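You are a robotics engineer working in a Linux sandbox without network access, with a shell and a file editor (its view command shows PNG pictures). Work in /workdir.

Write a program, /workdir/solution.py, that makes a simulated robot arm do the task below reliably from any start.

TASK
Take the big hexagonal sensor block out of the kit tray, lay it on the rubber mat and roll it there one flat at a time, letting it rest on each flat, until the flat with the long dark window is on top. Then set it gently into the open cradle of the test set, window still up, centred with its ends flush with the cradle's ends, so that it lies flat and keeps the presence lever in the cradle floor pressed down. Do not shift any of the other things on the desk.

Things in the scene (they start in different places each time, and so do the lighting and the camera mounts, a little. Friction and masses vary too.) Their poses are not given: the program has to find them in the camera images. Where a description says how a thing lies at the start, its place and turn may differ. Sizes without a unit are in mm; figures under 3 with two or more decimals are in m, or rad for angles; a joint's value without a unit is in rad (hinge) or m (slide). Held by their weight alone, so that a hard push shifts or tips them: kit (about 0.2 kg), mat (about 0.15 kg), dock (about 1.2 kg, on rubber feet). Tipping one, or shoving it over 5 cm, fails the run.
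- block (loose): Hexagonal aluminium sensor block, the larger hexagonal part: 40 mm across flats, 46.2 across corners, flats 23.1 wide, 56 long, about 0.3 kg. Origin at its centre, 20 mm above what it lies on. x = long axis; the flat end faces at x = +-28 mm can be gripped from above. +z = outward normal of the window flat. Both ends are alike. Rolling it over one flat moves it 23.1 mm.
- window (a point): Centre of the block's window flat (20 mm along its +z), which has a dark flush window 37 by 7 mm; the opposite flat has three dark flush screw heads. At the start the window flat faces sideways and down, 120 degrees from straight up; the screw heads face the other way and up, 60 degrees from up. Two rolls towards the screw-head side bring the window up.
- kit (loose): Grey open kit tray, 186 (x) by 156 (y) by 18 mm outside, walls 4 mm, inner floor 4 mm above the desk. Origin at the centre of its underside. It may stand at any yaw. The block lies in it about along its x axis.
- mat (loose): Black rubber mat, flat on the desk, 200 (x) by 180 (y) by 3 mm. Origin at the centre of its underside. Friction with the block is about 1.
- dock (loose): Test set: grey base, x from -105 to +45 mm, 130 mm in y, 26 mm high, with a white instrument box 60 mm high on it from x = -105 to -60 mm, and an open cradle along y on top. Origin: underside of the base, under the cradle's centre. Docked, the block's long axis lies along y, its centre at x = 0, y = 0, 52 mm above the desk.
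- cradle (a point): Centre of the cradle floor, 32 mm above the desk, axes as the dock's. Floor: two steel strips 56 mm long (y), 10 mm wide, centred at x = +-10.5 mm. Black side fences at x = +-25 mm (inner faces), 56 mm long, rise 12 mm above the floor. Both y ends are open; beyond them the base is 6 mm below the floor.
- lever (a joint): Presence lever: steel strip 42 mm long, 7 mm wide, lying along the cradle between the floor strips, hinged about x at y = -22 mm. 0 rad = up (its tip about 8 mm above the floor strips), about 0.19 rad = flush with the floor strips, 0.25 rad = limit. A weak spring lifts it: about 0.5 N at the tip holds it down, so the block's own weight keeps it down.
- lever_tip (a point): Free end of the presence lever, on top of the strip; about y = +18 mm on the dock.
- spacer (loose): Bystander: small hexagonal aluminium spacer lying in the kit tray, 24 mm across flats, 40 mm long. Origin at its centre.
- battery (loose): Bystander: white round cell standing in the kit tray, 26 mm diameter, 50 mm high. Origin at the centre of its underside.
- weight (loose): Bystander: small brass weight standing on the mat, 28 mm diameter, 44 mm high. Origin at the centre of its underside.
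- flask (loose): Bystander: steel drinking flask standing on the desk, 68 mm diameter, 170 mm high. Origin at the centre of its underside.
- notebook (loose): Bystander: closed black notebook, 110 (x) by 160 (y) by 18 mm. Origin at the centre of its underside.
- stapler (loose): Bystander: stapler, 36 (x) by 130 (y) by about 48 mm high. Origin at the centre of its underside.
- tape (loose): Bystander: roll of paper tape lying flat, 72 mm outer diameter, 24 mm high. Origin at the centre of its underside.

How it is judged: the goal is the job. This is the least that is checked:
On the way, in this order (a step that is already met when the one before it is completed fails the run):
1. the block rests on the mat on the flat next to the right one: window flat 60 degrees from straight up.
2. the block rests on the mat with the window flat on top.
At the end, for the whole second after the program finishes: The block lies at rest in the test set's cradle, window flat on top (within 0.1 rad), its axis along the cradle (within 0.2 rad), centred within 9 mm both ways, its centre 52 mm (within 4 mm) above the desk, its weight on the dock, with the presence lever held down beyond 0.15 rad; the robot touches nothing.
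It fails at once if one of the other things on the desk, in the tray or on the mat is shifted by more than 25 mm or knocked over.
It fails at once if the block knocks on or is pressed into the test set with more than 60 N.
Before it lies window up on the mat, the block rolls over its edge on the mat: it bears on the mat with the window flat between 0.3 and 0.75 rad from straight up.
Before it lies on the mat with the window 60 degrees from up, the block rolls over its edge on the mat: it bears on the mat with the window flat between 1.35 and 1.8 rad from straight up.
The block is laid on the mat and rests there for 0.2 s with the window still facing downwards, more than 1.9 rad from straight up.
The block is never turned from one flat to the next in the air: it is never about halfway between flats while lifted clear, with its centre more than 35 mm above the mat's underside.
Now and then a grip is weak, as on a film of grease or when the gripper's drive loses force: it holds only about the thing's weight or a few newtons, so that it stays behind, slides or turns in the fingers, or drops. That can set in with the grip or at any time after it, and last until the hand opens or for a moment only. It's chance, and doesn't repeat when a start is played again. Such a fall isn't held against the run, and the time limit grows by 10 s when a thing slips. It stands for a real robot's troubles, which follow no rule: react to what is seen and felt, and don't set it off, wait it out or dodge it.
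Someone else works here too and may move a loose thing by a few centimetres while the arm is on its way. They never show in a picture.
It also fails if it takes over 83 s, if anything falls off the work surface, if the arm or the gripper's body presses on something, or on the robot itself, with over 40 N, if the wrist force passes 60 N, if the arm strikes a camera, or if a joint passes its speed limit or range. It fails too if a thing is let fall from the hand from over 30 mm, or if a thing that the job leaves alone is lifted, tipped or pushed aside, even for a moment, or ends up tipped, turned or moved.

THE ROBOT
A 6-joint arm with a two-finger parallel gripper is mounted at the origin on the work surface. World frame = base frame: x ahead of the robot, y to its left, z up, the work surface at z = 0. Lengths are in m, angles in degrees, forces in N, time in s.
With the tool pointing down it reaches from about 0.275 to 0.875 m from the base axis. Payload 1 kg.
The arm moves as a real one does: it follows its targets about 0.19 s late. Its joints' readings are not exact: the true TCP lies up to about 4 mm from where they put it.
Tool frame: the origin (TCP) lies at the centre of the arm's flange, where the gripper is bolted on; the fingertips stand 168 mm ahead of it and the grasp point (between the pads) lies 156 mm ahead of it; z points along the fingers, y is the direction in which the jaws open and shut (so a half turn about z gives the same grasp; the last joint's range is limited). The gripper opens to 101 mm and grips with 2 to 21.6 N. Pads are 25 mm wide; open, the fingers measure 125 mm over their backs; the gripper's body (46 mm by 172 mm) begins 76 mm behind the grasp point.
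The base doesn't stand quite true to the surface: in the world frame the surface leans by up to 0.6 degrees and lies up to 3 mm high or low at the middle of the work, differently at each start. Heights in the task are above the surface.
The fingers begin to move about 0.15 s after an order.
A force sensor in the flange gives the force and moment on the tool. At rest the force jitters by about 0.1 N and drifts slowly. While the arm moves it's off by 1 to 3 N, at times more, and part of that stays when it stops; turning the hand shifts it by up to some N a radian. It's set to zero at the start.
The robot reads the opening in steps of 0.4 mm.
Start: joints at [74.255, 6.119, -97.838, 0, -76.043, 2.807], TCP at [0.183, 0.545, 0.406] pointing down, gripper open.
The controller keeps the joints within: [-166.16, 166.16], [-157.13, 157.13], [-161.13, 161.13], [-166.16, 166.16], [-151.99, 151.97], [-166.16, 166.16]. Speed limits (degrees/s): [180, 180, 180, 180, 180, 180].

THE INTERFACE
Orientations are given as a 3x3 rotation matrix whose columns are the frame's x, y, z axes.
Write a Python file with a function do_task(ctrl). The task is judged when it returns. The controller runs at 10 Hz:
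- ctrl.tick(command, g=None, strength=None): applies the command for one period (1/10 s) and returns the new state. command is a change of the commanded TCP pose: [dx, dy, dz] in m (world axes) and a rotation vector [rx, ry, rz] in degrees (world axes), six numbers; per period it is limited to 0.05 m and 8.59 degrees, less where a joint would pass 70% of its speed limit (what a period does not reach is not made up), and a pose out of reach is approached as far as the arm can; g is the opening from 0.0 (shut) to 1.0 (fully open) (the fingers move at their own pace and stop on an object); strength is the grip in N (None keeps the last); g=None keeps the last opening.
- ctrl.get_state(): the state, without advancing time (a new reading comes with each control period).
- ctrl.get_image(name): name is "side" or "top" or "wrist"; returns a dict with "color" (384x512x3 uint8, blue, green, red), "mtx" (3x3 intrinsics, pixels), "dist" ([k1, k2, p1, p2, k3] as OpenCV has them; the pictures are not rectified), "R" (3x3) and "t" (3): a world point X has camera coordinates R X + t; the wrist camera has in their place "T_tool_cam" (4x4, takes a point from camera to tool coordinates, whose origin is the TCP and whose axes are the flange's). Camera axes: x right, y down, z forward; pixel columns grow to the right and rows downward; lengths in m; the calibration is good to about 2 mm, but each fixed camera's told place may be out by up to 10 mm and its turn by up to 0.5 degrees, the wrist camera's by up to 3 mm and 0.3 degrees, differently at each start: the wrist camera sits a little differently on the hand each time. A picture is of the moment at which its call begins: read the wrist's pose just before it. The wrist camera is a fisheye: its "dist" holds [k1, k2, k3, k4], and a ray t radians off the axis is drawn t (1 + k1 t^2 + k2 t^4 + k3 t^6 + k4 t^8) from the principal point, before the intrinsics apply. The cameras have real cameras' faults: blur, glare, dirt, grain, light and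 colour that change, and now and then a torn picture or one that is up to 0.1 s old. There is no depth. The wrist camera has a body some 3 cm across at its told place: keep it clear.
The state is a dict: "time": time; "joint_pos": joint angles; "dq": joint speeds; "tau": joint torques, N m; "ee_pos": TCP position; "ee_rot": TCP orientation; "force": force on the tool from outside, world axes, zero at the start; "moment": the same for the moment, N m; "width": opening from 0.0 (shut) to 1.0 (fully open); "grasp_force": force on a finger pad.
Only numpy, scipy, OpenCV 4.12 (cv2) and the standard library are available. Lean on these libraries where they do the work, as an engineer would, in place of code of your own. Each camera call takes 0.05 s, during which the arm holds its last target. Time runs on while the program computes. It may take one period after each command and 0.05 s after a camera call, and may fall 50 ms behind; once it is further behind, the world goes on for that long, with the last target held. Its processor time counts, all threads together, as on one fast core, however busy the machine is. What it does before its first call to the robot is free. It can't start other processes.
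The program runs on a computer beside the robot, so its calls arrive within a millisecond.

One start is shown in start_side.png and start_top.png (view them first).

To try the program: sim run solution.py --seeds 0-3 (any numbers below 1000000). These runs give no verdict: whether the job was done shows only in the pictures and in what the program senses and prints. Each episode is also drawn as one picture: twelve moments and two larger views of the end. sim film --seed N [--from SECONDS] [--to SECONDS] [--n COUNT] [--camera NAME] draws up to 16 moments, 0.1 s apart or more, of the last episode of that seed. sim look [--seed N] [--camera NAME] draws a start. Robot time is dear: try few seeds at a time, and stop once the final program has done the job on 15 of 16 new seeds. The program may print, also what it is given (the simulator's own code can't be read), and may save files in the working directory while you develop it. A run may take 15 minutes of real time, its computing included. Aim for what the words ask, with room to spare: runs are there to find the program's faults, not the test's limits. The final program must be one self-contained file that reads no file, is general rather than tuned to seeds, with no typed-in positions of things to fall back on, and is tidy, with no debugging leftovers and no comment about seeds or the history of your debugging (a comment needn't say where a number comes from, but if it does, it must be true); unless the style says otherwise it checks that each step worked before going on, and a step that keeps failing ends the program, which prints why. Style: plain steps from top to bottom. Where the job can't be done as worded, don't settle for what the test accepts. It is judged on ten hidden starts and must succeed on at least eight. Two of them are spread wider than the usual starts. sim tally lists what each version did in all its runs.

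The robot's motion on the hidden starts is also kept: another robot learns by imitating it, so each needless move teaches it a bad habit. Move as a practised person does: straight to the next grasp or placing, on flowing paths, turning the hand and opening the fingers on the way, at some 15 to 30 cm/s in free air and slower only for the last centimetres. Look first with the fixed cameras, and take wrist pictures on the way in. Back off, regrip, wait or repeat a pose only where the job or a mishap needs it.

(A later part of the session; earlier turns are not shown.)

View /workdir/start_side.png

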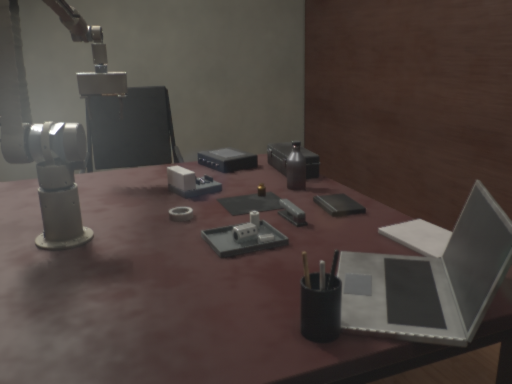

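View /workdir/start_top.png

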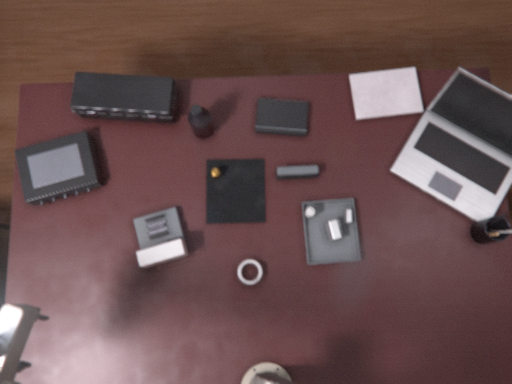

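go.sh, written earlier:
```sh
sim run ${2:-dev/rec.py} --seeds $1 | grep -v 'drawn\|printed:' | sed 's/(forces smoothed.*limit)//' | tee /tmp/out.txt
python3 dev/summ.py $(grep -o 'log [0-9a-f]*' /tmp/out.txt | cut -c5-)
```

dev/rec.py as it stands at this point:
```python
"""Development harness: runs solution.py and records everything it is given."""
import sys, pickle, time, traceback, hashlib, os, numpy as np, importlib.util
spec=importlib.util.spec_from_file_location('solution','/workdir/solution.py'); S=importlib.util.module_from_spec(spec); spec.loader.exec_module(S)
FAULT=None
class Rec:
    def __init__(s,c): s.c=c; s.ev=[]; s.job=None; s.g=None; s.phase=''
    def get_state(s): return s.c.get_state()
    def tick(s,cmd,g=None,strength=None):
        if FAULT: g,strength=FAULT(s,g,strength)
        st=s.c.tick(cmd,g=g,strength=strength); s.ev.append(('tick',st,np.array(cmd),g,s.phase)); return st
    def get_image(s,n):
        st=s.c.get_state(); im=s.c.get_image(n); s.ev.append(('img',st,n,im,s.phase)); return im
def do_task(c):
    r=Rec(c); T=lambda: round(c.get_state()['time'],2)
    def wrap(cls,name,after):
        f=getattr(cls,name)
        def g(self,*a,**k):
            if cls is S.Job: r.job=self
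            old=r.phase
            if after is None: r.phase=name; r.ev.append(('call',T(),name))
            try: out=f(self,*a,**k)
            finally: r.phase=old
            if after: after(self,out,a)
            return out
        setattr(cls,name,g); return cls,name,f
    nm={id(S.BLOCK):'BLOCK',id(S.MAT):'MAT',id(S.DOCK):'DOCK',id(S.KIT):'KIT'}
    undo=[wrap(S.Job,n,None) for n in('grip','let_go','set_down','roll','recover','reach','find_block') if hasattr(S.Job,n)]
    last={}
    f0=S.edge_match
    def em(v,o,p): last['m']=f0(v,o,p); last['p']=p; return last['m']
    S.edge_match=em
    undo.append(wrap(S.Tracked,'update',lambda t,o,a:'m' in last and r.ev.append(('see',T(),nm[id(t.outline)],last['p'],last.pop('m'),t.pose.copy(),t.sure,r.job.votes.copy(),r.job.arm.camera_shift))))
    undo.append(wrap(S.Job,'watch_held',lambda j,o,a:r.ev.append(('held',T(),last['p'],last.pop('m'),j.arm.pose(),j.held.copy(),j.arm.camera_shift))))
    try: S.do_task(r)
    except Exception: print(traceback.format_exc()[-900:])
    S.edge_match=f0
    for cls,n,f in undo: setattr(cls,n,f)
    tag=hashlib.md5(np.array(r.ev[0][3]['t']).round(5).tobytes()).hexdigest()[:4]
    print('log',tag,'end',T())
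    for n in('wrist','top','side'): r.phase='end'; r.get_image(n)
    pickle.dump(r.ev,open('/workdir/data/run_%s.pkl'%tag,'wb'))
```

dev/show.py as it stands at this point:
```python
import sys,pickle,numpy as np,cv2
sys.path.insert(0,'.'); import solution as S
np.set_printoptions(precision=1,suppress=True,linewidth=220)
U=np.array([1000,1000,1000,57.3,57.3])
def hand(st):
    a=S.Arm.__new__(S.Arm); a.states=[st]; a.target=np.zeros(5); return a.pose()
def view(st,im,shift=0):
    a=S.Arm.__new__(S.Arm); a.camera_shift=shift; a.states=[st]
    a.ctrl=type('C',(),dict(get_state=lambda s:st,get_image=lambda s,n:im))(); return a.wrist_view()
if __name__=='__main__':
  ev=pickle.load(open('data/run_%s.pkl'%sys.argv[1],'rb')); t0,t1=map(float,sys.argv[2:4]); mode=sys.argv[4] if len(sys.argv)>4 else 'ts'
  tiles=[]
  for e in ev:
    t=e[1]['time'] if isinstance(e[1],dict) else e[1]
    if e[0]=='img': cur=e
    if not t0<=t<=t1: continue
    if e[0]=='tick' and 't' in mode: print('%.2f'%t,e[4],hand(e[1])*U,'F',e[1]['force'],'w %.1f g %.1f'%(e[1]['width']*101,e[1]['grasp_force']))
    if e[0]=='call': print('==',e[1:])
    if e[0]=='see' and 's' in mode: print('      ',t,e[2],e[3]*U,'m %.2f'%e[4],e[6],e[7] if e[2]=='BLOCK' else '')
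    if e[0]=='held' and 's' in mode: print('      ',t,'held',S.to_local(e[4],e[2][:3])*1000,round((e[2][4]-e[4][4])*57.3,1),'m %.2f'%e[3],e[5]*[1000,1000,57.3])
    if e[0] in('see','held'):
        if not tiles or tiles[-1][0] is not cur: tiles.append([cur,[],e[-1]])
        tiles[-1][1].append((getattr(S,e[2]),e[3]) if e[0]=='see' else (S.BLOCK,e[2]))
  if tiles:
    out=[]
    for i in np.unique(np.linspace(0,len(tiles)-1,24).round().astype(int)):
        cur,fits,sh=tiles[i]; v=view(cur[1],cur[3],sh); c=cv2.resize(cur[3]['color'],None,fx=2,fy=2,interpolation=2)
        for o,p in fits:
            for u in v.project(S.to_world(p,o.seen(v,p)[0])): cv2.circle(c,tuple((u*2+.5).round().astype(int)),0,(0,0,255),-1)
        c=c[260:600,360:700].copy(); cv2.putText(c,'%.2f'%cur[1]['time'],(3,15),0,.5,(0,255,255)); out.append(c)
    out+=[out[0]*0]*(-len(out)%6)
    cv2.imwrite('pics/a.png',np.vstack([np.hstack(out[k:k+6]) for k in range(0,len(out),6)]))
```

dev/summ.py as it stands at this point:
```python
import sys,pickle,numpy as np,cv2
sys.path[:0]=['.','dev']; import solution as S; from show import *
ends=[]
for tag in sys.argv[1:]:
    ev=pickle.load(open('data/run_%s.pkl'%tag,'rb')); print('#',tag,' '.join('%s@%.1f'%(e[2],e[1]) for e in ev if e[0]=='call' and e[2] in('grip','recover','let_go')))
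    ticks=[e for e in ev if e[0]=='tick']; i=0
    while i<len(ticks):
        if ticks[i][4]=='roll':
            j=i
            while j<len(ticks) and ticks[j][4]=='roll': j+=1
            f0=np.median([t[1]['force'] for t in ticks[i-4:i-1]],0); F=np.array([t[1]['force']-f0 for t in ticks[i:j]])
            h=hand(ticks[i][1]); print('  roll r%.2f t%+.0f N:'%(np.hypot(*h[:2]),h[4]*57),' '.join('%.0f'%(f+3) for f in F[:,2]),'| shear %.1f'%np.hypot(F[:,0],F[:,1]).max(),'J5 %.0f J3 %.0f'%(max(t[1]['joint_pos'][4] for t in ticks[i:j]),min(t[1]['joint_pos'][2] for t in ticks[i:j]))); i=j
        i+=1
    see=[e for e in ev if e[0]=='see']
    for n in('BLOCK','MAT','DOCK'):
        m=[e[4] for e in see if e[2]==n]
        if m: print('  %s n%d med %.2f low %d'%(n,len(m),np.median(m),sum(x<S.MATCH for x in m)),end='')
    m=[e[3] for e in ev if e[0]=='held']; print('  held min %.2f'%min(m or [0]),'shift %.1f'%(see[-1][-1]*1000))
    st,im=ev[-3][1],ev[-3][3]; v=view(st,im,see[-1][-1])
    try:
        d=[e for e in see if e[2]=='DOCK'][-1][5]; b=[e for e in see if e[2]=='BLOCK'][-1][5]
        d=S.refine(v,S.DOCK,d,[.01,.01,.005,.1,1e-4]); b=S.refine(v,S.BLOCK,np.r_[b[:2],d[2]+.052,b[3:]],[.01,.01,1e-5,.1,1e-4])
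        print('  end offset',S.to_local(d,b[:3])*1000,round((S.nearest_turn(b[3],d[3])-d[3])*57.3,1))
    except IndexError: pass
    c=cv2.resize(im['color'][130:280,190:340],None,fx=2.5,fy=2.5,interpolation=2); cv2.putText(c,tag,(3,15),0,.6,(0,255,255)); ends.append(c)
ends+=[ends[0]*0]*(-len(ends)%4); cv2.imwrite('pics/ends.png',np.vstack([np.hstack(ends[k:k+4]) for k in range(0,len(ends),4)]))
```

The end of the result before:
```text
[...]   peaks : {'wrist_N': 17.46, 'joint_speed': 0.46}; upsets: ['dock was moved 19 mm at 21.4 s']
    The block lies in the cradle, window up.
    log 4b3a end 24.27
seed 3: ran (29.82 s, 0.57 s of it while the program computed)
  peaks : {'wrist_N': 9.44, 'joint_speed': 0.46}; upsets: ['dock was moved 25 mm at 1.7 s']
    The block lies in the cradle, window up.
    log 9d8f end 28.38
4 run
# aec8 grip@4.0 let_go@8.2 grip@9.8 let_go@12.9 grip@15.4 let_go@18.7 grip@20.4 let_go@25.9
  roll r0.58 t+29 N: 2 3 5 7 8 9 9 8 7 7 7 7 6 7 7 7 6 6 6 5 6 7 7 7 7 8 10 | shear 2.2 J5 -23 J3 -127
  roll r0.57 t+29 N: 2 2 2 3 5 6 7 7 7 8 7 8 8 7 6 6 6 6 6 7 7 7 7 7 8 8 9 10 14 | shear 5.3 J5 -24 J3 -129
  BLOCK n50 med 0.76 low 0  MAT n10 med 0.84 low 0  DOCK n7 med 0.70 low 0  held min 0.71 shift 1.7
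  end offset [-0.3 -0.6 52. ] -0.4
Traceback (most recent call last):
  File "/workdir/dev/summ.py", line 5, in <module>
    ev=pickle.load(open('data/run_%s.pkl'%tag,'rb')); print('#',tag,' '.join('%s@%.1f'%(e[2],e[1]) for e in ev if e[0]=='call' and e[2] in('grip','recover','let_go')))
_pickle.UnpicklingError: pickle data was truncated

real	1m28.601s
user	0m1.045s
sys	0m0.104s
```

```bash
cd /workdir; ls -la data/run_*; python3 - <<'E'
s=open('dev/rec.py').read()
s=s.replace("    pickle.dump(r.ev,open('/workdir/data/run_%s.pkl'%tag,'wb'))","""    b=pickle.dumps(r.ev); n=30000000
    for k in range(12): open('/workdir/data/run_%s.%02d'%(tag,k),'wb').write(b[k*n:k*n+n])""")
open('dev/rec.py','w').write(s)
s=open('dev/show.py').read()
s=s.replace("def hand(st):","def load(tag):\n    import glob\n    return pickle.loads(b''.join(open(f,'rb').read() for f in sorted(glob.glob('data/run_%s.*'%tag))))\ndef hand(st):").replace("pickle.load(open('data/run_%s.pkl'%sys.argv[1],'rb'))","load(sys.argv[1])")
open('dev/show.py','w').write(s)
s=open('dev/summ.py').read().replace("pickle.load(open('data/run_%s.pkl'%tag,'rb'))","load(tag)")
open('dev/summ.py','w').write(s)
E
rm data/run_7917.pkl; python3 dev/summ.py 4b3a 9d8f; df -h . | tail -1; bash dev/go.sh 1;  python3 dev/show.py 7917 0 16 s
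```

View /workdir/pics/a.png

```text
-rw-r--r-- 1 agent agent 52732457 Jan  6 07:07 data/run_4b3a.pkl
-rw-r--r-- 1 agent agent 67108864 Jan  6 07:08 data/run_7917.pkl
-rw-r--r-- 1 agent agent 58664927 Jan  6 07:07 data/run_9d8f.pkl
-rw-r--r-- 1 agent agent 60425946 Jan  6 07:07 data/run_aec8.pkl
# 4b3a grip@3.7 let_go@7.9 grip@9.5 let_go@12.7 grip@15.2 let_go@18.2 grip@19.9 let_go@23.3
  roll r0.51 t-30 N: 8 15 17 10 4 2 3 3 4 7 10 12 12 12 11 11 10 11 12 12 12 11 11 11 11 11 10 9 | shear 9.8 J5 -17 J3 -140
  roll r0.53 t-30 N: 11 8 6 6 6 6 6 6 6 6 7 7 8 7 7 7 8 7 7 7 6 6 6 6 4 4 | shear 5.3 J5 -17 J3 -137
  BLOCK n54 med 0.71 low 1  MAT n10 med 0.84 low 0  DOCK n12 med 0.81 low 0  held min 0.63 shift 0.9
  end offset [ 2.4  3.2 52. ] -1.0
# 9d8f grip@5.7 let_go@9.7 grip@11.3 let_go@14.4 grip@16.9 let_go@20.1 grip@21.8 let_go@27.4
  roll r0.55 t+29 N: 2 3 4 6 8 9 9 8 8 8 8 7 7 7 7 7 8 7 6 6 6 5 4 5 5 5 9 | shear 4.0 J5 -17 J3 -138
  roll r0.53 t+29 N: 2 1 2 3 3 6 7 8 8 8 7 7 7 6 6 6 7 6 7 7 7 6 5 5 4 5 6 9 | shear 3.9 J5 -17 J3 -141
  BLOCK n52 med 0.84 low 0  MAT n9 med 0.84 low 0  DOCK n9 med 0.71 low 0  held min 0.58 shift 0.1
  end offset [-1.2  1.  52. ] 1.1
/dev/vda        252G  2.8G   79G   4% /
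seed 1: ran (33.28 s, 0.78 s of it while the program computed)
  peaks : {'wrist_N': 9.32, 'joint_speed': 0.51}
    While trying to lay the block on the mat: the wrist camera does not find what the hand is heading for.
    The block lies in the cradle, window up.
    log 7917 end 31.77
1 run
# 7917 recover@8.1 grip@10.3 let_go@14.2 grip@15.8 let_go@19.2 grip@22.0 let_go@25.5 grip@27.2 let_go@30.8
  roll r0.62 t+29 N: 3 4 5 7 7 7 7 7 6 5 6 4 4 4 3 3 3 2 3 4 4 5 5 4 3 2 2 4 7 10 | shear 5.2 J5 -16 J3 -129
  roll r0.60 t+30 N: 3 4 5 6 7 8 7 7 6 6 5 5 4 4 3 2 2 3 4 4 4 4 5 4 3 2 2 3 6 10 10 | shear 4.6 J5 -16 J3 -132
  BLOCK n85 med 0.68 low 16  MAT n10 med 0.78 low 0  DOCK n9 med 0.69 low 2  held min 0.60 shift -1.7
  end offset [ 0.8  1.6 52. ] -0.4
== (0.83, 'reach')
       3.28 BLOCK [ 508.9 -232.7   23.8   45.9    0. ] m 0.69 False [0. 0. 4. 0. 4. 0.]
       3.63 BLOCK [ 509.1 -231.9   23.5   46.4   -0. ] m 0.72 True [0.  0.  3.6 0.  3.6 0. ]
       3.88 BLOCK [ 508.8 -227.6   28.5   46.7   -0. ] m 0.55 True [-0.1 -0.1  3.2 -0.1  3.2  0. ]
       4.03 BLOCK [ 514.2 -240.6   29.3   45.8   -0. ] m 0.56 False [-0.1 -0.3  2.9 -0.1  2.8  0. ]
       4.18 BLOCK [ 511.5 -229.4   31.7   45.4   -0. ] m 0.71 True [-0.1 -0.6  2.6 -0.1  2.5  0. ]
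       4.33 BLOCK [ 516.2 -229.5   37.5   45.7   -0. ] m 0.56 False [-0.8 -1.   2.4 -0.8  2.   0. ]
       4.48 BLOCK [ 516.5 -227.7   39.1   45.8   -0. ] m 0.44 False [-1.7 -1.5  2.1 -1.7  1.7  0. ]
       4.63 BLOCK [ 518.2 -228.3   39.3   46.2   -0. ] m 0.55 False [-1.7 -1.5  2.1 -1.7  1.7  0. ]
       4.78 BLOCK [ 516.2 -227.9   42.3   47.2   -0. ] m 0.40 False [-2.6 -2.4  1.9 -2.4  1.4  0. ]
       4.93 BLOCK [ 518.7 -225.4   42.3   45.3   -0. ] m 0.46 False [-2.6 -2.4  1.9 -2.4  1.4  0. ]
       5.08 BLOCK [ 518.8 -225.7   42.4   45.5   -0. ] m 0.45 False [-2.6 -2.4  1.9 -2.4  1.4  0. ]
       5.23 BLOCK [ 518.9 -225.5   42.    45.1   -0. ] m 0.42 False [-2.6 -2.4  1.9 -2.4  1.4  0. ]
       5.38 BLOCK [ 518.3 -226.1   42.2   45.1   -0. ] m 0.51 True [-2.6 -2.4  1.9 -2.4  1.4  0. ]
       5.53 BLOCK [ 518.5 -226.1   42.1   45.4   -0. ] m 0.49 False [-3.2 -3.1  1.7 -3.1  0.9  0. ]
       5.68 BLOCK [ 520.8 -228.1   41.9   44.1   -0. ] m 0.41 False [-3.2 -3.1  1.7 -3.1  0.9  0. ]
       5.83 BLOCK [ 519.5 -226.2   42.9   45.8   -0. ] m 0.48 False [-3.2 -3.1  1.7 -3.1  0.9  0. ]
       5.98 BLOCK [ 518.6 -226.6   41.9   45.3   -0. ] m 0.51 True [-3.2 -3.1  1.7 -3.1  0.9  0. ]
       6.13 BLOCK [ 517.4 -227.6   41.6   45.3   -0. ] m 0.68 True [-3.9 -3.8  1.5 -3.8  0.2  0. ]
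       6.28 BLOCK [ 518.7 -226.6   41.2   45.5   -0. ] m 0.54 True [-4.5 -4.3  1.4 -4.4 -0.7  0. ]
       6.43 BLOCK [ 518.9 -226.7   41.3   44.    -0. ] m 0.47 False [-5.1 -4.9  1.3 -5.  -1.6  0. ]
       6.58 BLOCK [ 521.5 -226.5   42.2   47.1   -0. ] m 0.48 False [-5.1 -4.9  1.3 -5.  -1.6  0. ]
       6.73 BLOCK [ 518.8 -228.1   41.9   47.2   -0. ] m 0.38 False [-5.1 -4.9  1.3 -5.  -1.6  0. ]
       6.88 BLOCK [ 519.6 -226.4   42.2   45.4   -0. ] m 0.35 False [-5.1 -4.9  1.3 -5.  -1.6  0. ]
       7.03 BLOCK [ 519.1 -226.6   41.2   44.5   -0. ] m 0.49 False [-5.1 -4.9  1.3 -5.  -1.6  0. ]
       7.18 BLOCK [ 519.  -226.7   42.2   46.2   -0. ] m 0.50 True [-5.1 -4.9  1.3 -5.  -1.6  0. ]
       7.33 BLOCK [ 517.  -228.5   41.7   47.7   -0. ] m 0.63 True [-5.6 -5.4  1.1 -5.5 -2.2  0. ]
       7.48 BLOCK [ 518.6 -226.9   41.2   45.2   -0. ] m 0.57 True [-6.  -5.8  1.  -5.9 -2.6  0. ]
       7.63 BLOCK [ 518.9 -226.    42.    47.8   -0. ] m 0.54 True [-6.4 -6.2  0.9 -6.3 -3.1  0. ]
       7.78 BLOCK [ 518.8 -227.9   41.8   47.9   -0. ] m 0.52 True [-6.8 -6.5  0.8 -6.3 -3.2  0. ]
       7.93 BLOCK [ 521.8 -225.5   41.5   46.3   -0. ] m 0.37 False [-7.1 -6.9  0.7 -6.3 -3.4  0. ]
       8.08 BLOCK [ 519.1 -227.7   41.9   46.1   -0. ] m 0.34 False [-7.1 -6.9  0.7 -6.3 -3.4  0. ]
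== (8.08, 'recover')
== (8.28, 'find_block')
       8.93 BLOCK [ 510.  -232.2   22.6   45.8    0. ] m 0.69 False [-0. -0.  0. -0. -0.  0.]
       9.07 BLOCK [ 510.  -232.3   22.5   45.6   -0. ] m 0.68 True [-1.  -1.   0.  -1.  -0.4  0. ]
== (9.07, 'reach')
       9.12 BLOCK [ 509.9 -232.3   22.5   45.5   -0. ] m 0.69 True [-1.9 -1.9  0.  -1.9 -0.6  0. ]
       9.28 BLOCK [ 509.9 -232.2   22.8   45.1    0. ] m 0.68 True [-2.7 -2.7  0.  -2.7 -0.9  0. ]
       9.43 BLOCK [ 506.  -236.1   22.7   45.4   -0. ] m 0.60 False [-3.4 -3.4  0.  -3.4 -1.2  0. ]
       9.57 BLOCK [ 509.9 -231.8   22.6   45.5   -0. ] m 0.63 True [-4.1 -4.1  0.  -4.1 -1.2  0. ]
       9.72 BLOCK [ 509.6 -232.1   23.    45.4    0. ] m 0.65 True [-4.7 -4.7  0.  -4.5 -1.4  0. ]
       9.88 BLOCK [ 509.8 -231.9   22.8   45.4    0. ] m 0.63 True [-5.2 -5.2  0.  -5.1 -1.8  0. ]
       10.03 BLOCK [ 512.1 -230.4   22.6   45.7    0. ] m 0.43 False [-5.6 -5.6  0.  -5.5 -1.9  0. ]
       10.18 BLOCK [ 510.3 -232.    23.1   45.4    0. ] m 0.62 True [-5.6 -5.6  0.  -5.5 -1.9  0. ]
       10.32 BLOCK [ 511.4 -232.    23.1   45.5    0. ] m 0.57 True [-5.9 -6.   0.  -6.  -2.1  0. ]
== (10.32, 'grip')
== (10.72, 'set_down')
       11.68 held [ 0.2  0.  -0.2] 1.2 m 0.76 [ 0.2 -0.9  0. ]
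       11.68 MAT [627.   96.9   0.9 173.2  -0. ] m 0.78 False 
       12.03 held [ 0.2  0.  -0.1] 2.4 m 0.85 [ 0.2 -0.9  0. ]
       12.03 MAT [626.1  98.9   0.6 173.4   0. ] m 0.76 True 
       12.18 held [ 0.2  0.  -0.4] 1.2 m 0.90 [ 0.2 -0.9  0. ]
       12.18 MAT [633.3 106.4   0.5 171.8   0. ] m 0.80 True 
       12.32 held [ 0.1  0.  -0.6] 0.6 m 0.84 [ 0.2 -0.9  0. ]
       12.32 MAT [625.6 100.    0.5 173.6  -0. ] m 0.78 True 
       12.47 held [0.3 0.  0.1] 0.9 m 0.73 [ 0.2 -0.9  0. ]
       12.47 MAT [625.5 100.9  -0.7 173.8  -0. ] m 0.77 True 
       12.62 held [0.3 0.  0.1] 0.9 m 0.70 [ 0.2 -0.9  0. ]
       12.62 MAT [634.5 115.1  -0.8 173.6  -0. ] m 0.76 True 
       12.78 held [0.1 0.  0. ] 1.4 m 0.62 [ 0.2 -0.9  0. ]
       12.78 MAT [625.9 100.9  -1.3 173.6  -0. ] m 0.81 True 
       12.93 held [ 0.1 -0.  -0.1] 1.2 m 0.60 [ 0.2 -0.9  0. ]
       12.93 MAT [625.8 100.9  -1.  173.6  -0. ] m 0.82 True 
       13.07 held [0.  0.  0.6] 2.0 m 0.61 [ 0.2 -0.9  0. ]
       13.07 MAT [625.6 100.8  -1.  173.6  -0. ] m 0.81 True 
       13.22 held [0.  0.  0.6] 2.0 m 0.62 [ 0.2 -0.9  0. ]
       13.22 MAT [625.6 100.9  -0.6 173.7  -0. ] m 0.78 True 
       13.38 held [0.3 0.  0.6] 1.5 m 0.74 [ 0.2 -0.9  0. ]
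== (14.18, 'let_go')
       14.53 BLOCK [616.8  73.9  22.7  -6.4   0. ] m 0.83 False [-6.3 -6.2  0.  -6.4 -2.2  0. ]
       14.68 BLOCK [616.3  73.5  22.7  -6.1   0. ] m 0.81 True [-6.7 -6.6  0.  -6.8 -2.9  0. ]
== (14.68, 'reach')
       14.72 BLOCK [616.4  72.1  22.7  -6.3   0. ] m 0.83 False [-7.  -6.9  0.  -7.1 -3.5  0. ]
       14.88 BLOCK [616.3  72.1  22.7  -5.9   0. ] m 0.81 True [-7.3 -7.3  0.  -7.4 -4.1  0. ]
       15.03 BLOCK [616.4  71.8  22.7  -6.3   0. ] m 0.81 True [-7.6 -7.5  0.  -7.6 -4.6  0. ]
       15.18 BLOCK [616.   71.6  22.7  -6.3   0. ] m 0.81 True [-7.8 -7.8  0.  -7.9 -5.1  0. ]
       15.32 BLOCK [618.2  71.7  22.7  -6.5   0. ] m 0.82 True [-8.  -8.   0.  -8.1 -5.4  0. ]
       15.47 BLOCK [616.1  72.1  22.7  -6.3   0. ] m 0.81 True [-8.2 -8.2  0.  -8.3 -5.9  0. ]
       15.62 BLOCK [616.1  71.7  22.7  -5.9   0. ] m 0.72 True [-8.4 -8.4  0.  -8.4 -6.2  0. ]
       15.78 BLOCK [615.6  72.2  22.7  -6.3   0. ] m 0.62 True [-8.6 -8.5 -0.3 -8.6 -6.6 -0.2]
== (15.78, 'roll')
== (15.78, 'grip')
```

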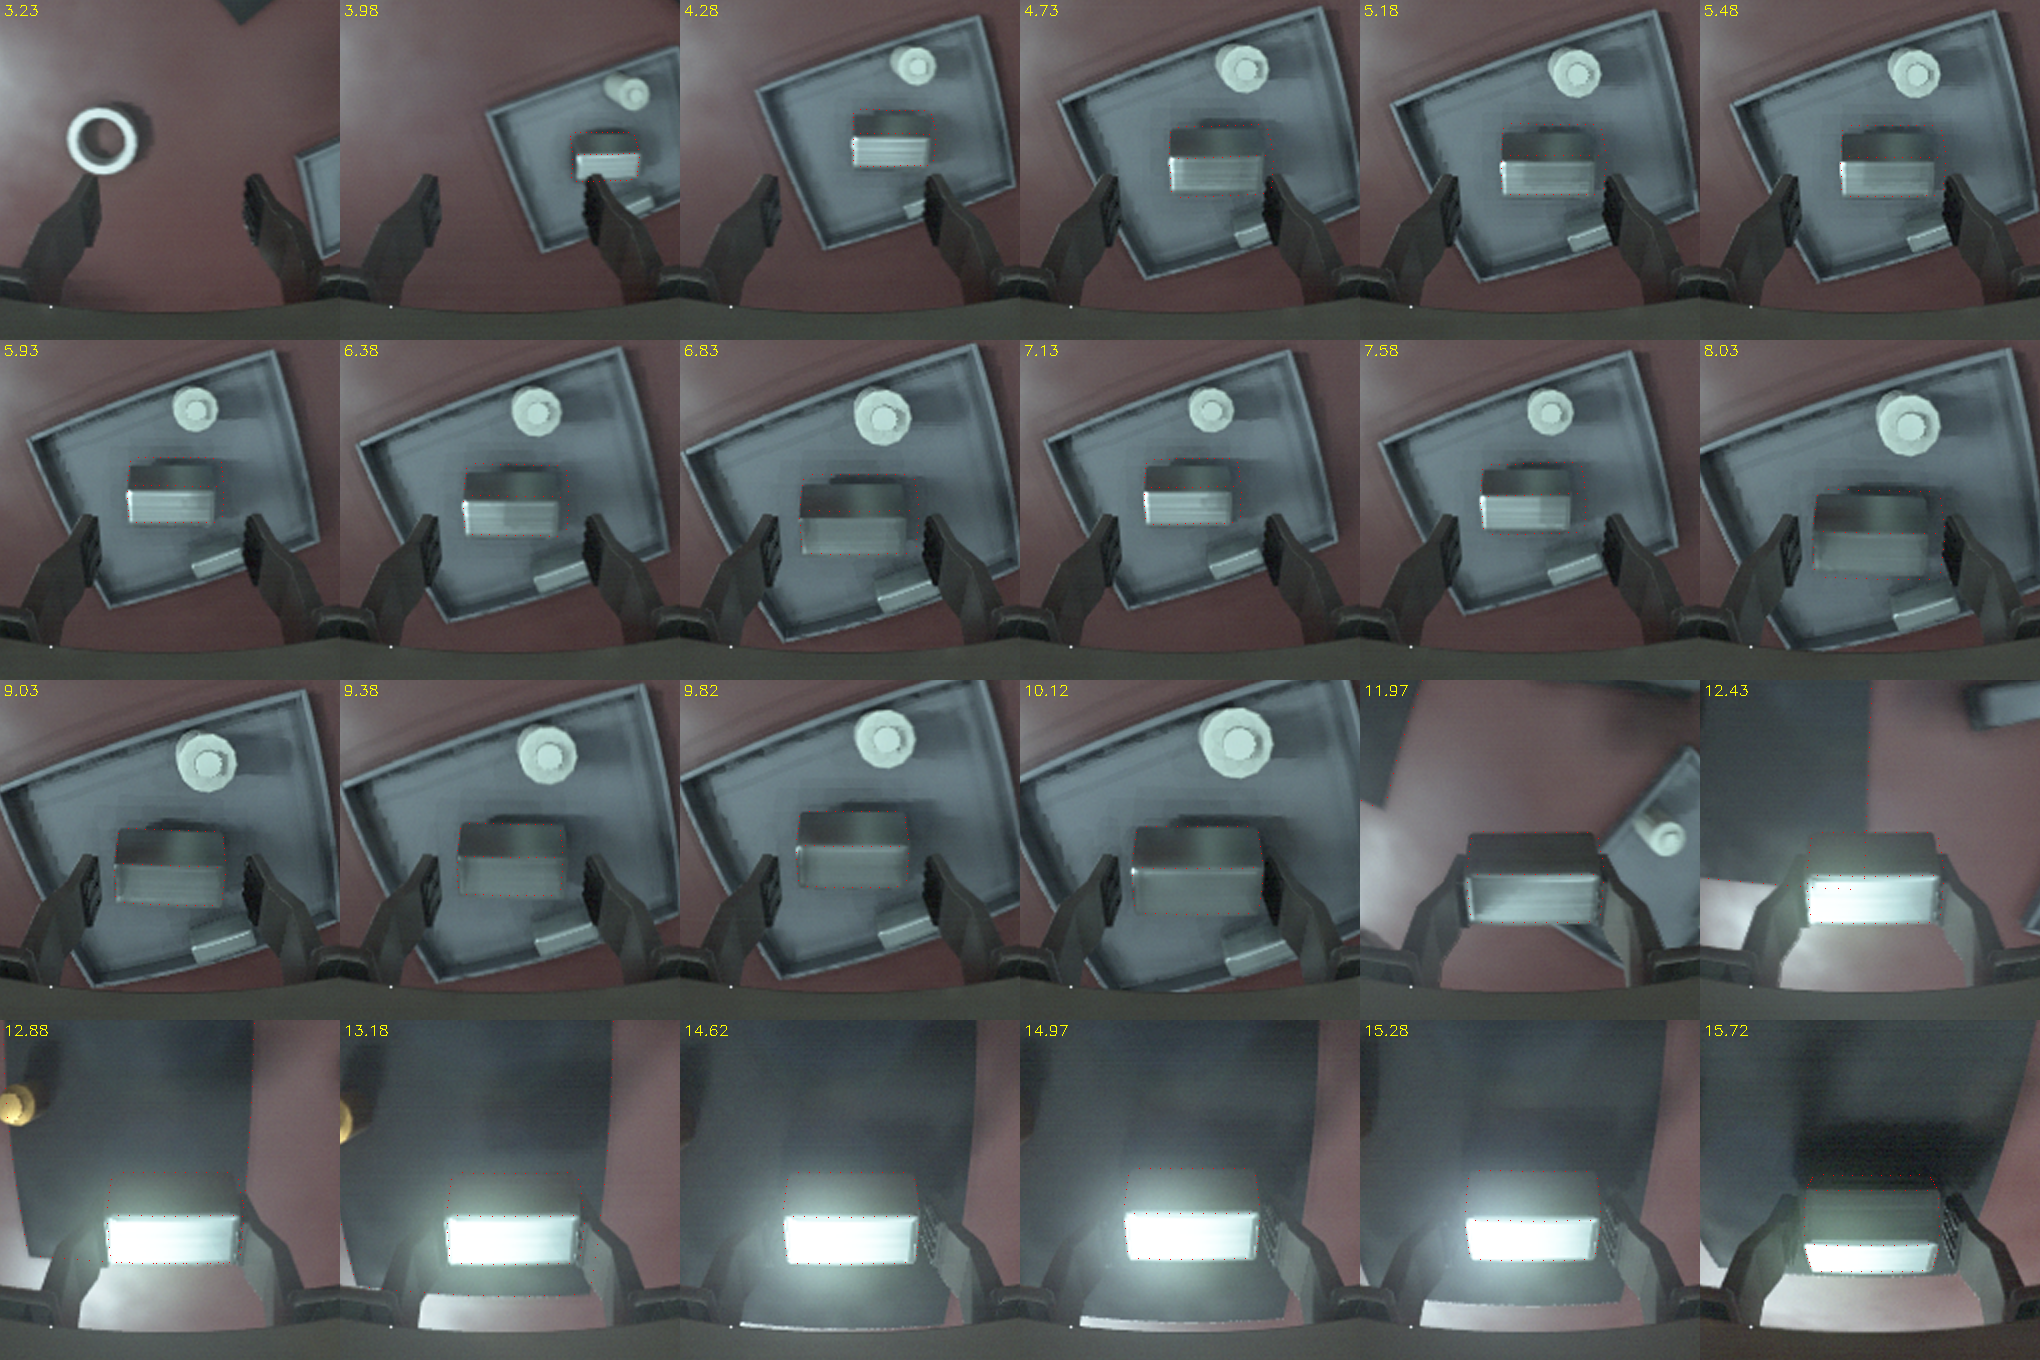

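```bash
cd /workdir; python3 dev/show.py 4b3a 7.5 11 | cut -c1-110;  python3 dev/show.py 4b3a 19 25 | cut -c1-110
```

View /workdir/pics/a.png

```text
7.57 set_down [ 500.7 -110.1   29.1  -26.1   -0. ] F [-2.4 -0.5 -2.7] w 56.2 g 20.0
7.67 set_down [ 500.9 -110.3   27.6  -26.1   -0.1] F [-2.  -0.8 -2.9] w 56.2 g 20.0
7.77 set_down [ 500.8 -110.2   25.9  -26.1   -0.1] F [-2.1 -0.6 -3.2] w 56.2 g 20.0
7.87 set_down [ 500.9 -110.4   25.1  -26.1   -0.1] F [-2.8 -0.9  0.1] w 56.2 g 20.0
== (7.87, 'let_go')
7.97 let_go [ 501.1 -110.5   25.   -26.1   -0. ] F [-3.6 -0.9  3. ] w 56.2 g 20.0
8.07 let_go [ 502.5 -110.6   24.6  -26.1   -0.3] F [-1.  0. -0.] w 59.3 g 0.0
8.17 let_go [ 501.3 -110.5   25.2  -26.1   -0.1] F [-2.4 -0.9  0.1] w 68.0 g 0.0
       8.22 BLOCK [ 497.5 -110.3   21.3  -24.9   -0. ] m 0.71 False [-6.6 -5.2  0.9 -6.   6.2 -0.1]
8.32  [ 501.  -110.3   25.4  -26.1   -0.1] F [-1.9 -0.7 -0.3] w 69.9 g 0.0
       8.37 BLOCK [ 498.9 -110.4   21.3  -26.2    0. ] m 0.80 True [-7.  -5.6  0.8 -6.3  6.6 -0.1]
== (8.37, 'reach')
       8.42 BLOCK [ 499.1 -109.6   21.3  -26.1    0. ] m 0.76 False [-7.2 -6.   0.8 -6.6  6.9 -0.1]
8.52 reach [ 500.9 -110.3   25.3  -26.1   -0.2] F [-1.5 -1.  -0.3] w 69.9 g 0.0
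       8.57 BLOCK [ 499.4 -109.7   21.3  -25.4   -0. ] m 0.75 True [-7.4 -6.4  0.7 -7.   7.3 -0.1]
8.67 reach [ 499.8 -109.8   27.5  -26.1   -2.4] F [-1.7 -0.4  0. ] w 69.9 g 0.0
       8.72 BLOCK [ 499.1 -109.6   21.3  -25.8   -0. ] m 0.82 True [-7.7 -6.8  0.6 -7.2  7.5 -0. ]
8.82 reach [ 499.2 -109.6   26.8  -26.1   -6.4] F [-1.5 -0.8 -0.2] w 69.9 g 0.0
       8.87 BLOCK [ 498.2 -108.7   21.3  -26.5    0. ] m 0.77 True [-7.9 -7.1  0.6 -7.5  7.8 -0. ]
8.97 reach [ 498.5 -109.7   25.9  -26.   -11.1] F [-2.1 -0.2 -0.8] w 69.9 g 0.0
       9.02 BLOCK [ 499.8 -109.7   21.3  -26.6    0. ] m 0.88 True [-8.  -7.4  0.5 -7.5  8.  -0. ]
9.12 reach [ 498.3 -110.4   25.9  -26.1  -16. ] F [-1.9 -0.2  0.4] w 69.9 g 0.0
       9.17 BLOCK [ 499.9 -109.9   21.3  -26.4    0. ] m 0.81 True [-7.9 -7.5  0.5 -7.5  8.2 -0. ]
9.27 reach [ 498.4 -111.5   25.7  -26.5  -20.9] F [-1.9 -0.4 -0.8] w 69.9 g 0.0
       9.32 BLOCK [ 498.8 -109.5   21.3  -26.4    0. ] m 0.72 True [-8.1 -7.7  0.2 -7.5  8.4 -0.3]
9.42 reach [ 498.7 -112.7   25.1  -26.6  -25.7] F [-2.8 -0.6 -0.4] w 69.9 g 0.0
       9.47 BLOCK [ 498.9 -109.    21.3  -25.9    0. ] m 0.63 True [-8.3 -7.9 -0.1 -7.6  8.5 -0.6]
== (9.47, 'roll')
== (9.47, 'grip')
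9.57 grip [ 498.9 -111.6   24.1  -26.5  -28.7] F [-2.3 -0.8 -0. ] w 69.9 g 0.0
9.67 grip [ 498.8 -110.7   23.6  -26.5  -29.3] F [-2.1 -0.3 -0. ] w 69.9 g 0.0
9.77 grip [ 500.1 -110.1   24.   -26.5  -29.7] F [-1.7 -0.5 -0.2] w 66.9 g 0.0
9.87 grip [ 500.2 -110.3   24.1  -26.5  -29.8] F [-1.7 -1.3 -2.1] w 56.2 g 20.0
9.97 roll [ 500.3 -110.3   24.1  -26.5  -29.8] F [-6.  -0.3  4.6] w 56.2 g 20.0
10.07 roll [ 500.3 -110.3   24.   -26.5  -29.8] F [-11.7   1.6  12.4] w 56.2 g 20.0
10.17 roll [ 500.4 -110.3   24.   -26.4  -29.6] F [-11.6   1.6  13.7] w 56.2 g 20.0
10.27 roll [ 500.5 -110.3   24.1  -26.4  -29. ] F [-6.2 -1.   7.3] w 56.2 g 20.0
10.37 roll [ 500.7 -110.4   24.3  -26.4  -28. ] F [-1.2 -3.   1.1] w 56.2 g 20.0
10.47 roll [ 499.3 -109.7   23.3  -26.6  -26.4] F [-1.5 -0.1 -0.8] w 56.2 g 20.0
10.57 roll [ 499.4 -109.7   23.2  -26.5  -24.4] F [-2.1  1.   0.1] w 56.2 g 20.0
10.67 roll [ 499.8 -109.9   23.   -26.4  -22.6] F [-1.4  1.6  0.2] w 56.2 g 20.0
10.77 roll [ 500.  -109.9   22.6  -26.4  -20.7] F [-2.2  0.9  1.2] w 56.2 g 20.0
10.87 roll [ 500.7 -110.2   23.   -26.4  -18.4] F [-4.7  1.5  4.3] w 56.2 g 20.0
10.97 roll [ 501.7 -110.6   23.6  -26.4  -15.6] F [-5.7  2.5  7.3] w 56.2 g 20.0
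19.07 reach [ 537.  -128.5   27.4  -26.9   28.1] F [-2.5 -1.   0.2] w 69.9 g 0.0
       19.12 BLOCK [ 532.6 -126.2   21.3  -28.9   -0. ] m 0.49 False [ 5.6 -2.7 -2.7  1.5 -2.7 -2.4]
19.22 reach [ 535.8 -127.3   32.7  -26.9   24. ] F [-1.8 -0.9  0.2] w 69.9 g 0.0
       19.27 BLOCK [ 536.3 -127.6   21.3  -26.9   -0. ] m 0.75 True [ 5.6 -2.7 -2.7  1.5 -2.7 -2.4]
19.37 reach [ 534.5 -126.6   35.5  -26.9   19.3] F [-2.2 -0.7  0.3] w 69.9 g 0.0
       19.42 BLOCK [ 537.9 -128.7   21.3  -25.6   -0. ] m 0.81 True [ 6.1 -3.4 -2.6  2.4 -3.4 -2.3]
19.52 reach [ 534.7 -126.7   31.5  -26.9   14.5] F [-2.3 -0.7  0.2] w 69.9 g 0.0
       19.57 BLOCK [ 538.1 -128.5   21.3  -26.3    0. ] m 0.79 True [ 6.5 -4.1 -2.4  3.1 -4.1 -2.1]
19.67 reach [ 535.  -127.3   27.9  -26.8    9.7] F [-1.8 -1.  -0.1] w 69.9 g 0.0
       19.72 BLOCK [ 538.7 -128.4   21.3  -26.2   -0. ] m 0.82 True [ 6.8 -4.7 -2.1  3.8 -4.5 -1.9]
19.82 reach [ 536.2 -128.    26.7  -26.5    5. ] F [-2.1 -0.5 -0.1] w 69.9 g 0.0
       19.87 BLOCK [ 538.7 -128.9   21.4  -26.1   -0. ] m 0.78 True [ 7.1 -5.2 -1.9  4.4 -5.  -1.7]
== (19.87, 'grip')
19.97 grip [ 536.7 -128.3   25.9  -26.4    1.8] F [-2.   0.1 -1. ] w 69.9 g 0.0
20.07 grip [ 537.7 -128.8   25.3  -26.3    0.8] F [-2.1 -0.9 -0.1] w 69.9 g 0.0
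20.17 grip [ 538.  -128.7   24.2  -26.3    0.5] F [-2.4 -1.2 -0.3] w 66.9 g 0.0
20.27 grip [ 537.9 -128.5   23.5  -26.3    0.4] F [-2.1 -0.3 -1.7] w 56.2 g 20.0
== (20.27, 'set_down')
       20.32 held [ 0.4  0.  -1.7] 3.9 m 0.86 [ 0.3 -1.8 -0.4]
20.42 set_down [ 537.9 -128.5   23.5  -26.3    0.4] F [-2.6 -0.9 -0.2] w 56.2 g 20.0
20.52 set_down [ 534.3 -127.6   25.4  -26.3    0.7] F [-2.9 -1.1 -5.1] w 56.2 g 20.0
20.62 set_down [ 533.8 -127.5   36.7  -26.3    0.6] F [-1.5  0.  -4.8] w 56.2 g 20.0
       20.67 held [ 0.4 -0.  -1.7] 3.9 m 0.81 [ 0.3 -1.8 -0.4]
20.77 set_down [ 538.4 -128.4   64.3  -26.2   -0.1] F [-0.3 -0.4 -2.6] w 56.2 g 20.0
20.87 set_down [ 536.1 -128.    81.6  -26.3    0.3] F [-2.8 -1.8 -4. ] w 56.2 g 20.0
20.97 set_down [ 537.  -130.1  101.8  -26.2   -0.2] F [ 0.2 -0.7 -2.3] w 56.2 g 20.0
       21.02 held [ 0.4  0.1 -1.7] 4.1 m 0.90 [ 0.3 -1.8 -0.4]
       21.02 DOCK [ 379.8 -326.5   -0.3  333.8   -0. ] m 0.80 False 
21.12 set_down [ 529.5 -141.7  119.5  -26.4   -0.2] F [-2.1 -0.2 -1.6] w 56.2 g 20.0
21.22 set_down [ 518.1 -157.2  122.3  -26.3   -0.1] F [-2.   2.2 -2.5] w 56.2 g 20.0
21.32 set_down [ 501.2 -180.4  122.6  -26.5   -0. ] F [-1.7  0.2 -2.7] w 56.2 g 20.0
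       21.37 held [ 0.4  0.1 -1.9] 4.0 m 0.84 [ 0.3 -1.8 -0.4]
       21.37 DOCK [ 379.1 -327.6   -1.3  333.9    0. ] m 0.86 False 
21.47 set_down [ 477.9 -211.6  123.   -26.6    0.1] F [-2.7 -1.8 -2.8] w 56.2 g 20.0
       21.52 held [ 0.4 -0.  -1.8] 3.9 m 0.83 [ 0.3 -1.8 -0.4]
       21.52 DOCK [ 392.9 -344.4   -3.1  335.3    0. ] m 0.82 False 
21.62 set_down [ 453.3 -243.3  123.4  -26.4    0.1] F [-3.5 -2.6 -3.1] w 56.2 g 20.0
       21.67 held [ 0.4 -0.  -1.8] 4.0 m 0.82 [ 0.3 -1.8 -0.4]
       21.67 DOCK [ 390.3 -345.1   -2.1  334.3    0. ] m 0.87 True 
21.77 set_down [ 428.7 -273.4  123.4  -26.2    0.1] F [-3.7 -3.4 -2.7] w 56.2 g 20.0
       21.82 held [ 0.4 -0.  -1.8] 4.0 m 0.76 [ 0.3 -1.8 -0.4]
       21.82 DOCK [ 396.1 -337.6   -1.8  333.9    0. ] m 0.93 True 
21.92 set_down [ 412.  -300.6  122.9  -26.1    0.1] F [-2.3 -3.1 -2.4] w 56.2 g 20.0
       21.97 held [ 0.4 -0.  -1.7] 4.0 m 0.82 [ 0.3 -1.8 -0.4]
       21.97 DOCK [ 395.5 -338.3   -3.6  333.7    0. ] m 0.92 True 
22.07 set_down [ 402.  -321.9  122.6  -26.     0.1] F [-2.  -2.9 -2. ] w 56.2 g 20.0
       22.12 held [ 0.5 -0.1 -1.7] 4.0 m 0.88 [ 0.3 -1.8 -0.4]
       22.12 DOCK [ 393.5 -343.2   -3.7  333.7    0. ] m 0.93 True 
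22.22 set_down [ 398.9 -331.8  113.7  -26.1   -0. ] F [-1.1 -1.3 -2.6] w 56.2 g 20.0
       22.27 held [ 0.5  0.1 -1.8] 3.9 m 0.83 [ 0.3 -1.8 -0.4]
22.37 set_down [ 398.4 -334.7   96.2  -26.2   -0.1] F [-0.6 -1.6 -2.8] w 56.2 g 20.0
       22.42 held [ 0.4 -0.  -1.9] 3.9 m 0.83 [ 0.3 -1.8 -0.4]
22.52 set_down [ 397.1 -334.6   78.3  -26.2    0.1] F [-1.3 -0.8 -4.1] w 56.2 g 20.0
       22.57 held [ 0.4  0.  -2. ] 3.8 m 0.84 [ 0.3 -1.8 -0.4]
22.67 set_down [ 397.4 -335.2   65.9  -26.3    0. ] F [-1.5 -1.  -3.5] w 56.2 g 20.0
       22.72 held [ 0.4  0.  -1.7] 4.0 m 0.83 [ 0.3 -1.8 -0.4]
22.82 set_down [ 397.2 -335.2   58.6  -26.3    0. ] F [-1.4 -0.5 -2.4] w 56.2 g 20.0
22.92 set_down [ 397.3 -335.5   56.9  -26.3   -0. ] F [-1.8 -0.3 -2. ] w 56.2 g 20.0
23.02 set_down [ 397.6 -335.7   55.5  -26.3   -0.1] F [-1.8 -0.3 -1.8] w 56.2 g 20.0
23.12 set_down [ 397.4 -335.6   53.8  -26.3   -0.1] F [-2.3 -1.  -2. ] w 56.2 g 20.0
23.22 set_down [ 397.2 -335.5   52.2  -26.3   -0. ] F [-1.7 -0.4 -2. ] w 56.2 g 20.0
23.32 set_down [ 397.7 -336.    51.8  -26.3   -0.1] F [-2.2 -0.3  0.6] w 56.2 g 20.0
== (23.32, 'let_go')
23.42 let_go [ 398.3 -336.6   51.6  -26.3   -0.2] F [-2.8  0.2  2.3] w 56.2 g 20.0
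23.52 let_go [ 398.5 -336.7   51.3  -26.3   -0.2] F [-2.  -1.1  0.2] w 59.3 g 0.0
23.62 let_go [ 396.7 -335.5   51.   -26.3    0. ] F [-2.1 -0.4 -0.1] w 68.4 g 0.0
       23.67 BLOCK [ 400.2 -337.1   48.4  -27.2    0. ] m 0.73 False [ 7.4 -5.7 -1.7  5.  -5.2 -1.5]
       23.67 DOCK [ 395.8 -338.5   -5.3  334.4    0. ] m 0.58 False 
23.77  [ 396.7 -335.4   51.9  -26.3    0. ] F [-2.  -0.9  0.1] w 69.9 g 0.0
       23.82 BLOCK [ 400.3 -337.2   48.4  -27.3    0. ] m 0.71 True [ 7.7 -6.1 -1.6  5.5 -5.7 -1.4]
       23.82 DOCK [ 396.  -338.8   -5.7  334.4    0. ] m 0.58 True 
23.92  [ 395.5 -334.3   60.3  -26.3    0.2] F [-2.  -1.3 -0.7] w 69.9 g 0.0
       23.97 BLOCK [ 398.9 -336.9   48.4  -26.1    0. ] m 0.64 True [ 7.9 -6.5 -1.4  5.9 -6.1 -1.2]
       23.97 DOCK [ 395.7 -338.6   -5.5  334.3    0. ] m 0.59 True 
24.07  [ 397.3 -335.6   83.8  -26.3   -0.1] F [-1.3 -1.2 -0.5] w 69.9 g 0.0
       24.12 BLOCK [ 400.1 -336.5   48.4  -27.5    0. ] m 0.77 True [ 8.1 -6.9 -1.3  6.4 -6.5 -1.1]
       24.12 DOCK [ 396.2 -341.4   -4.4  334.4    0. ] m 0.61 True 
24.22  [ 397.8 -335.9  101.8  -26.3   -0.2] F [-1.4 -0.3  0.7] w 69.9 g 0.0
       24.27 BLOCK [ 399.7 -337.2   48.4  -26.7    0. ] m 0.76 True [ 8.3 -7.1 -1.1  6.7 -6.9 -1. ]
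       24.27 DOCK [ 395.8 -338.5   -5.2  333.8    0. ] m 0.55 True
```

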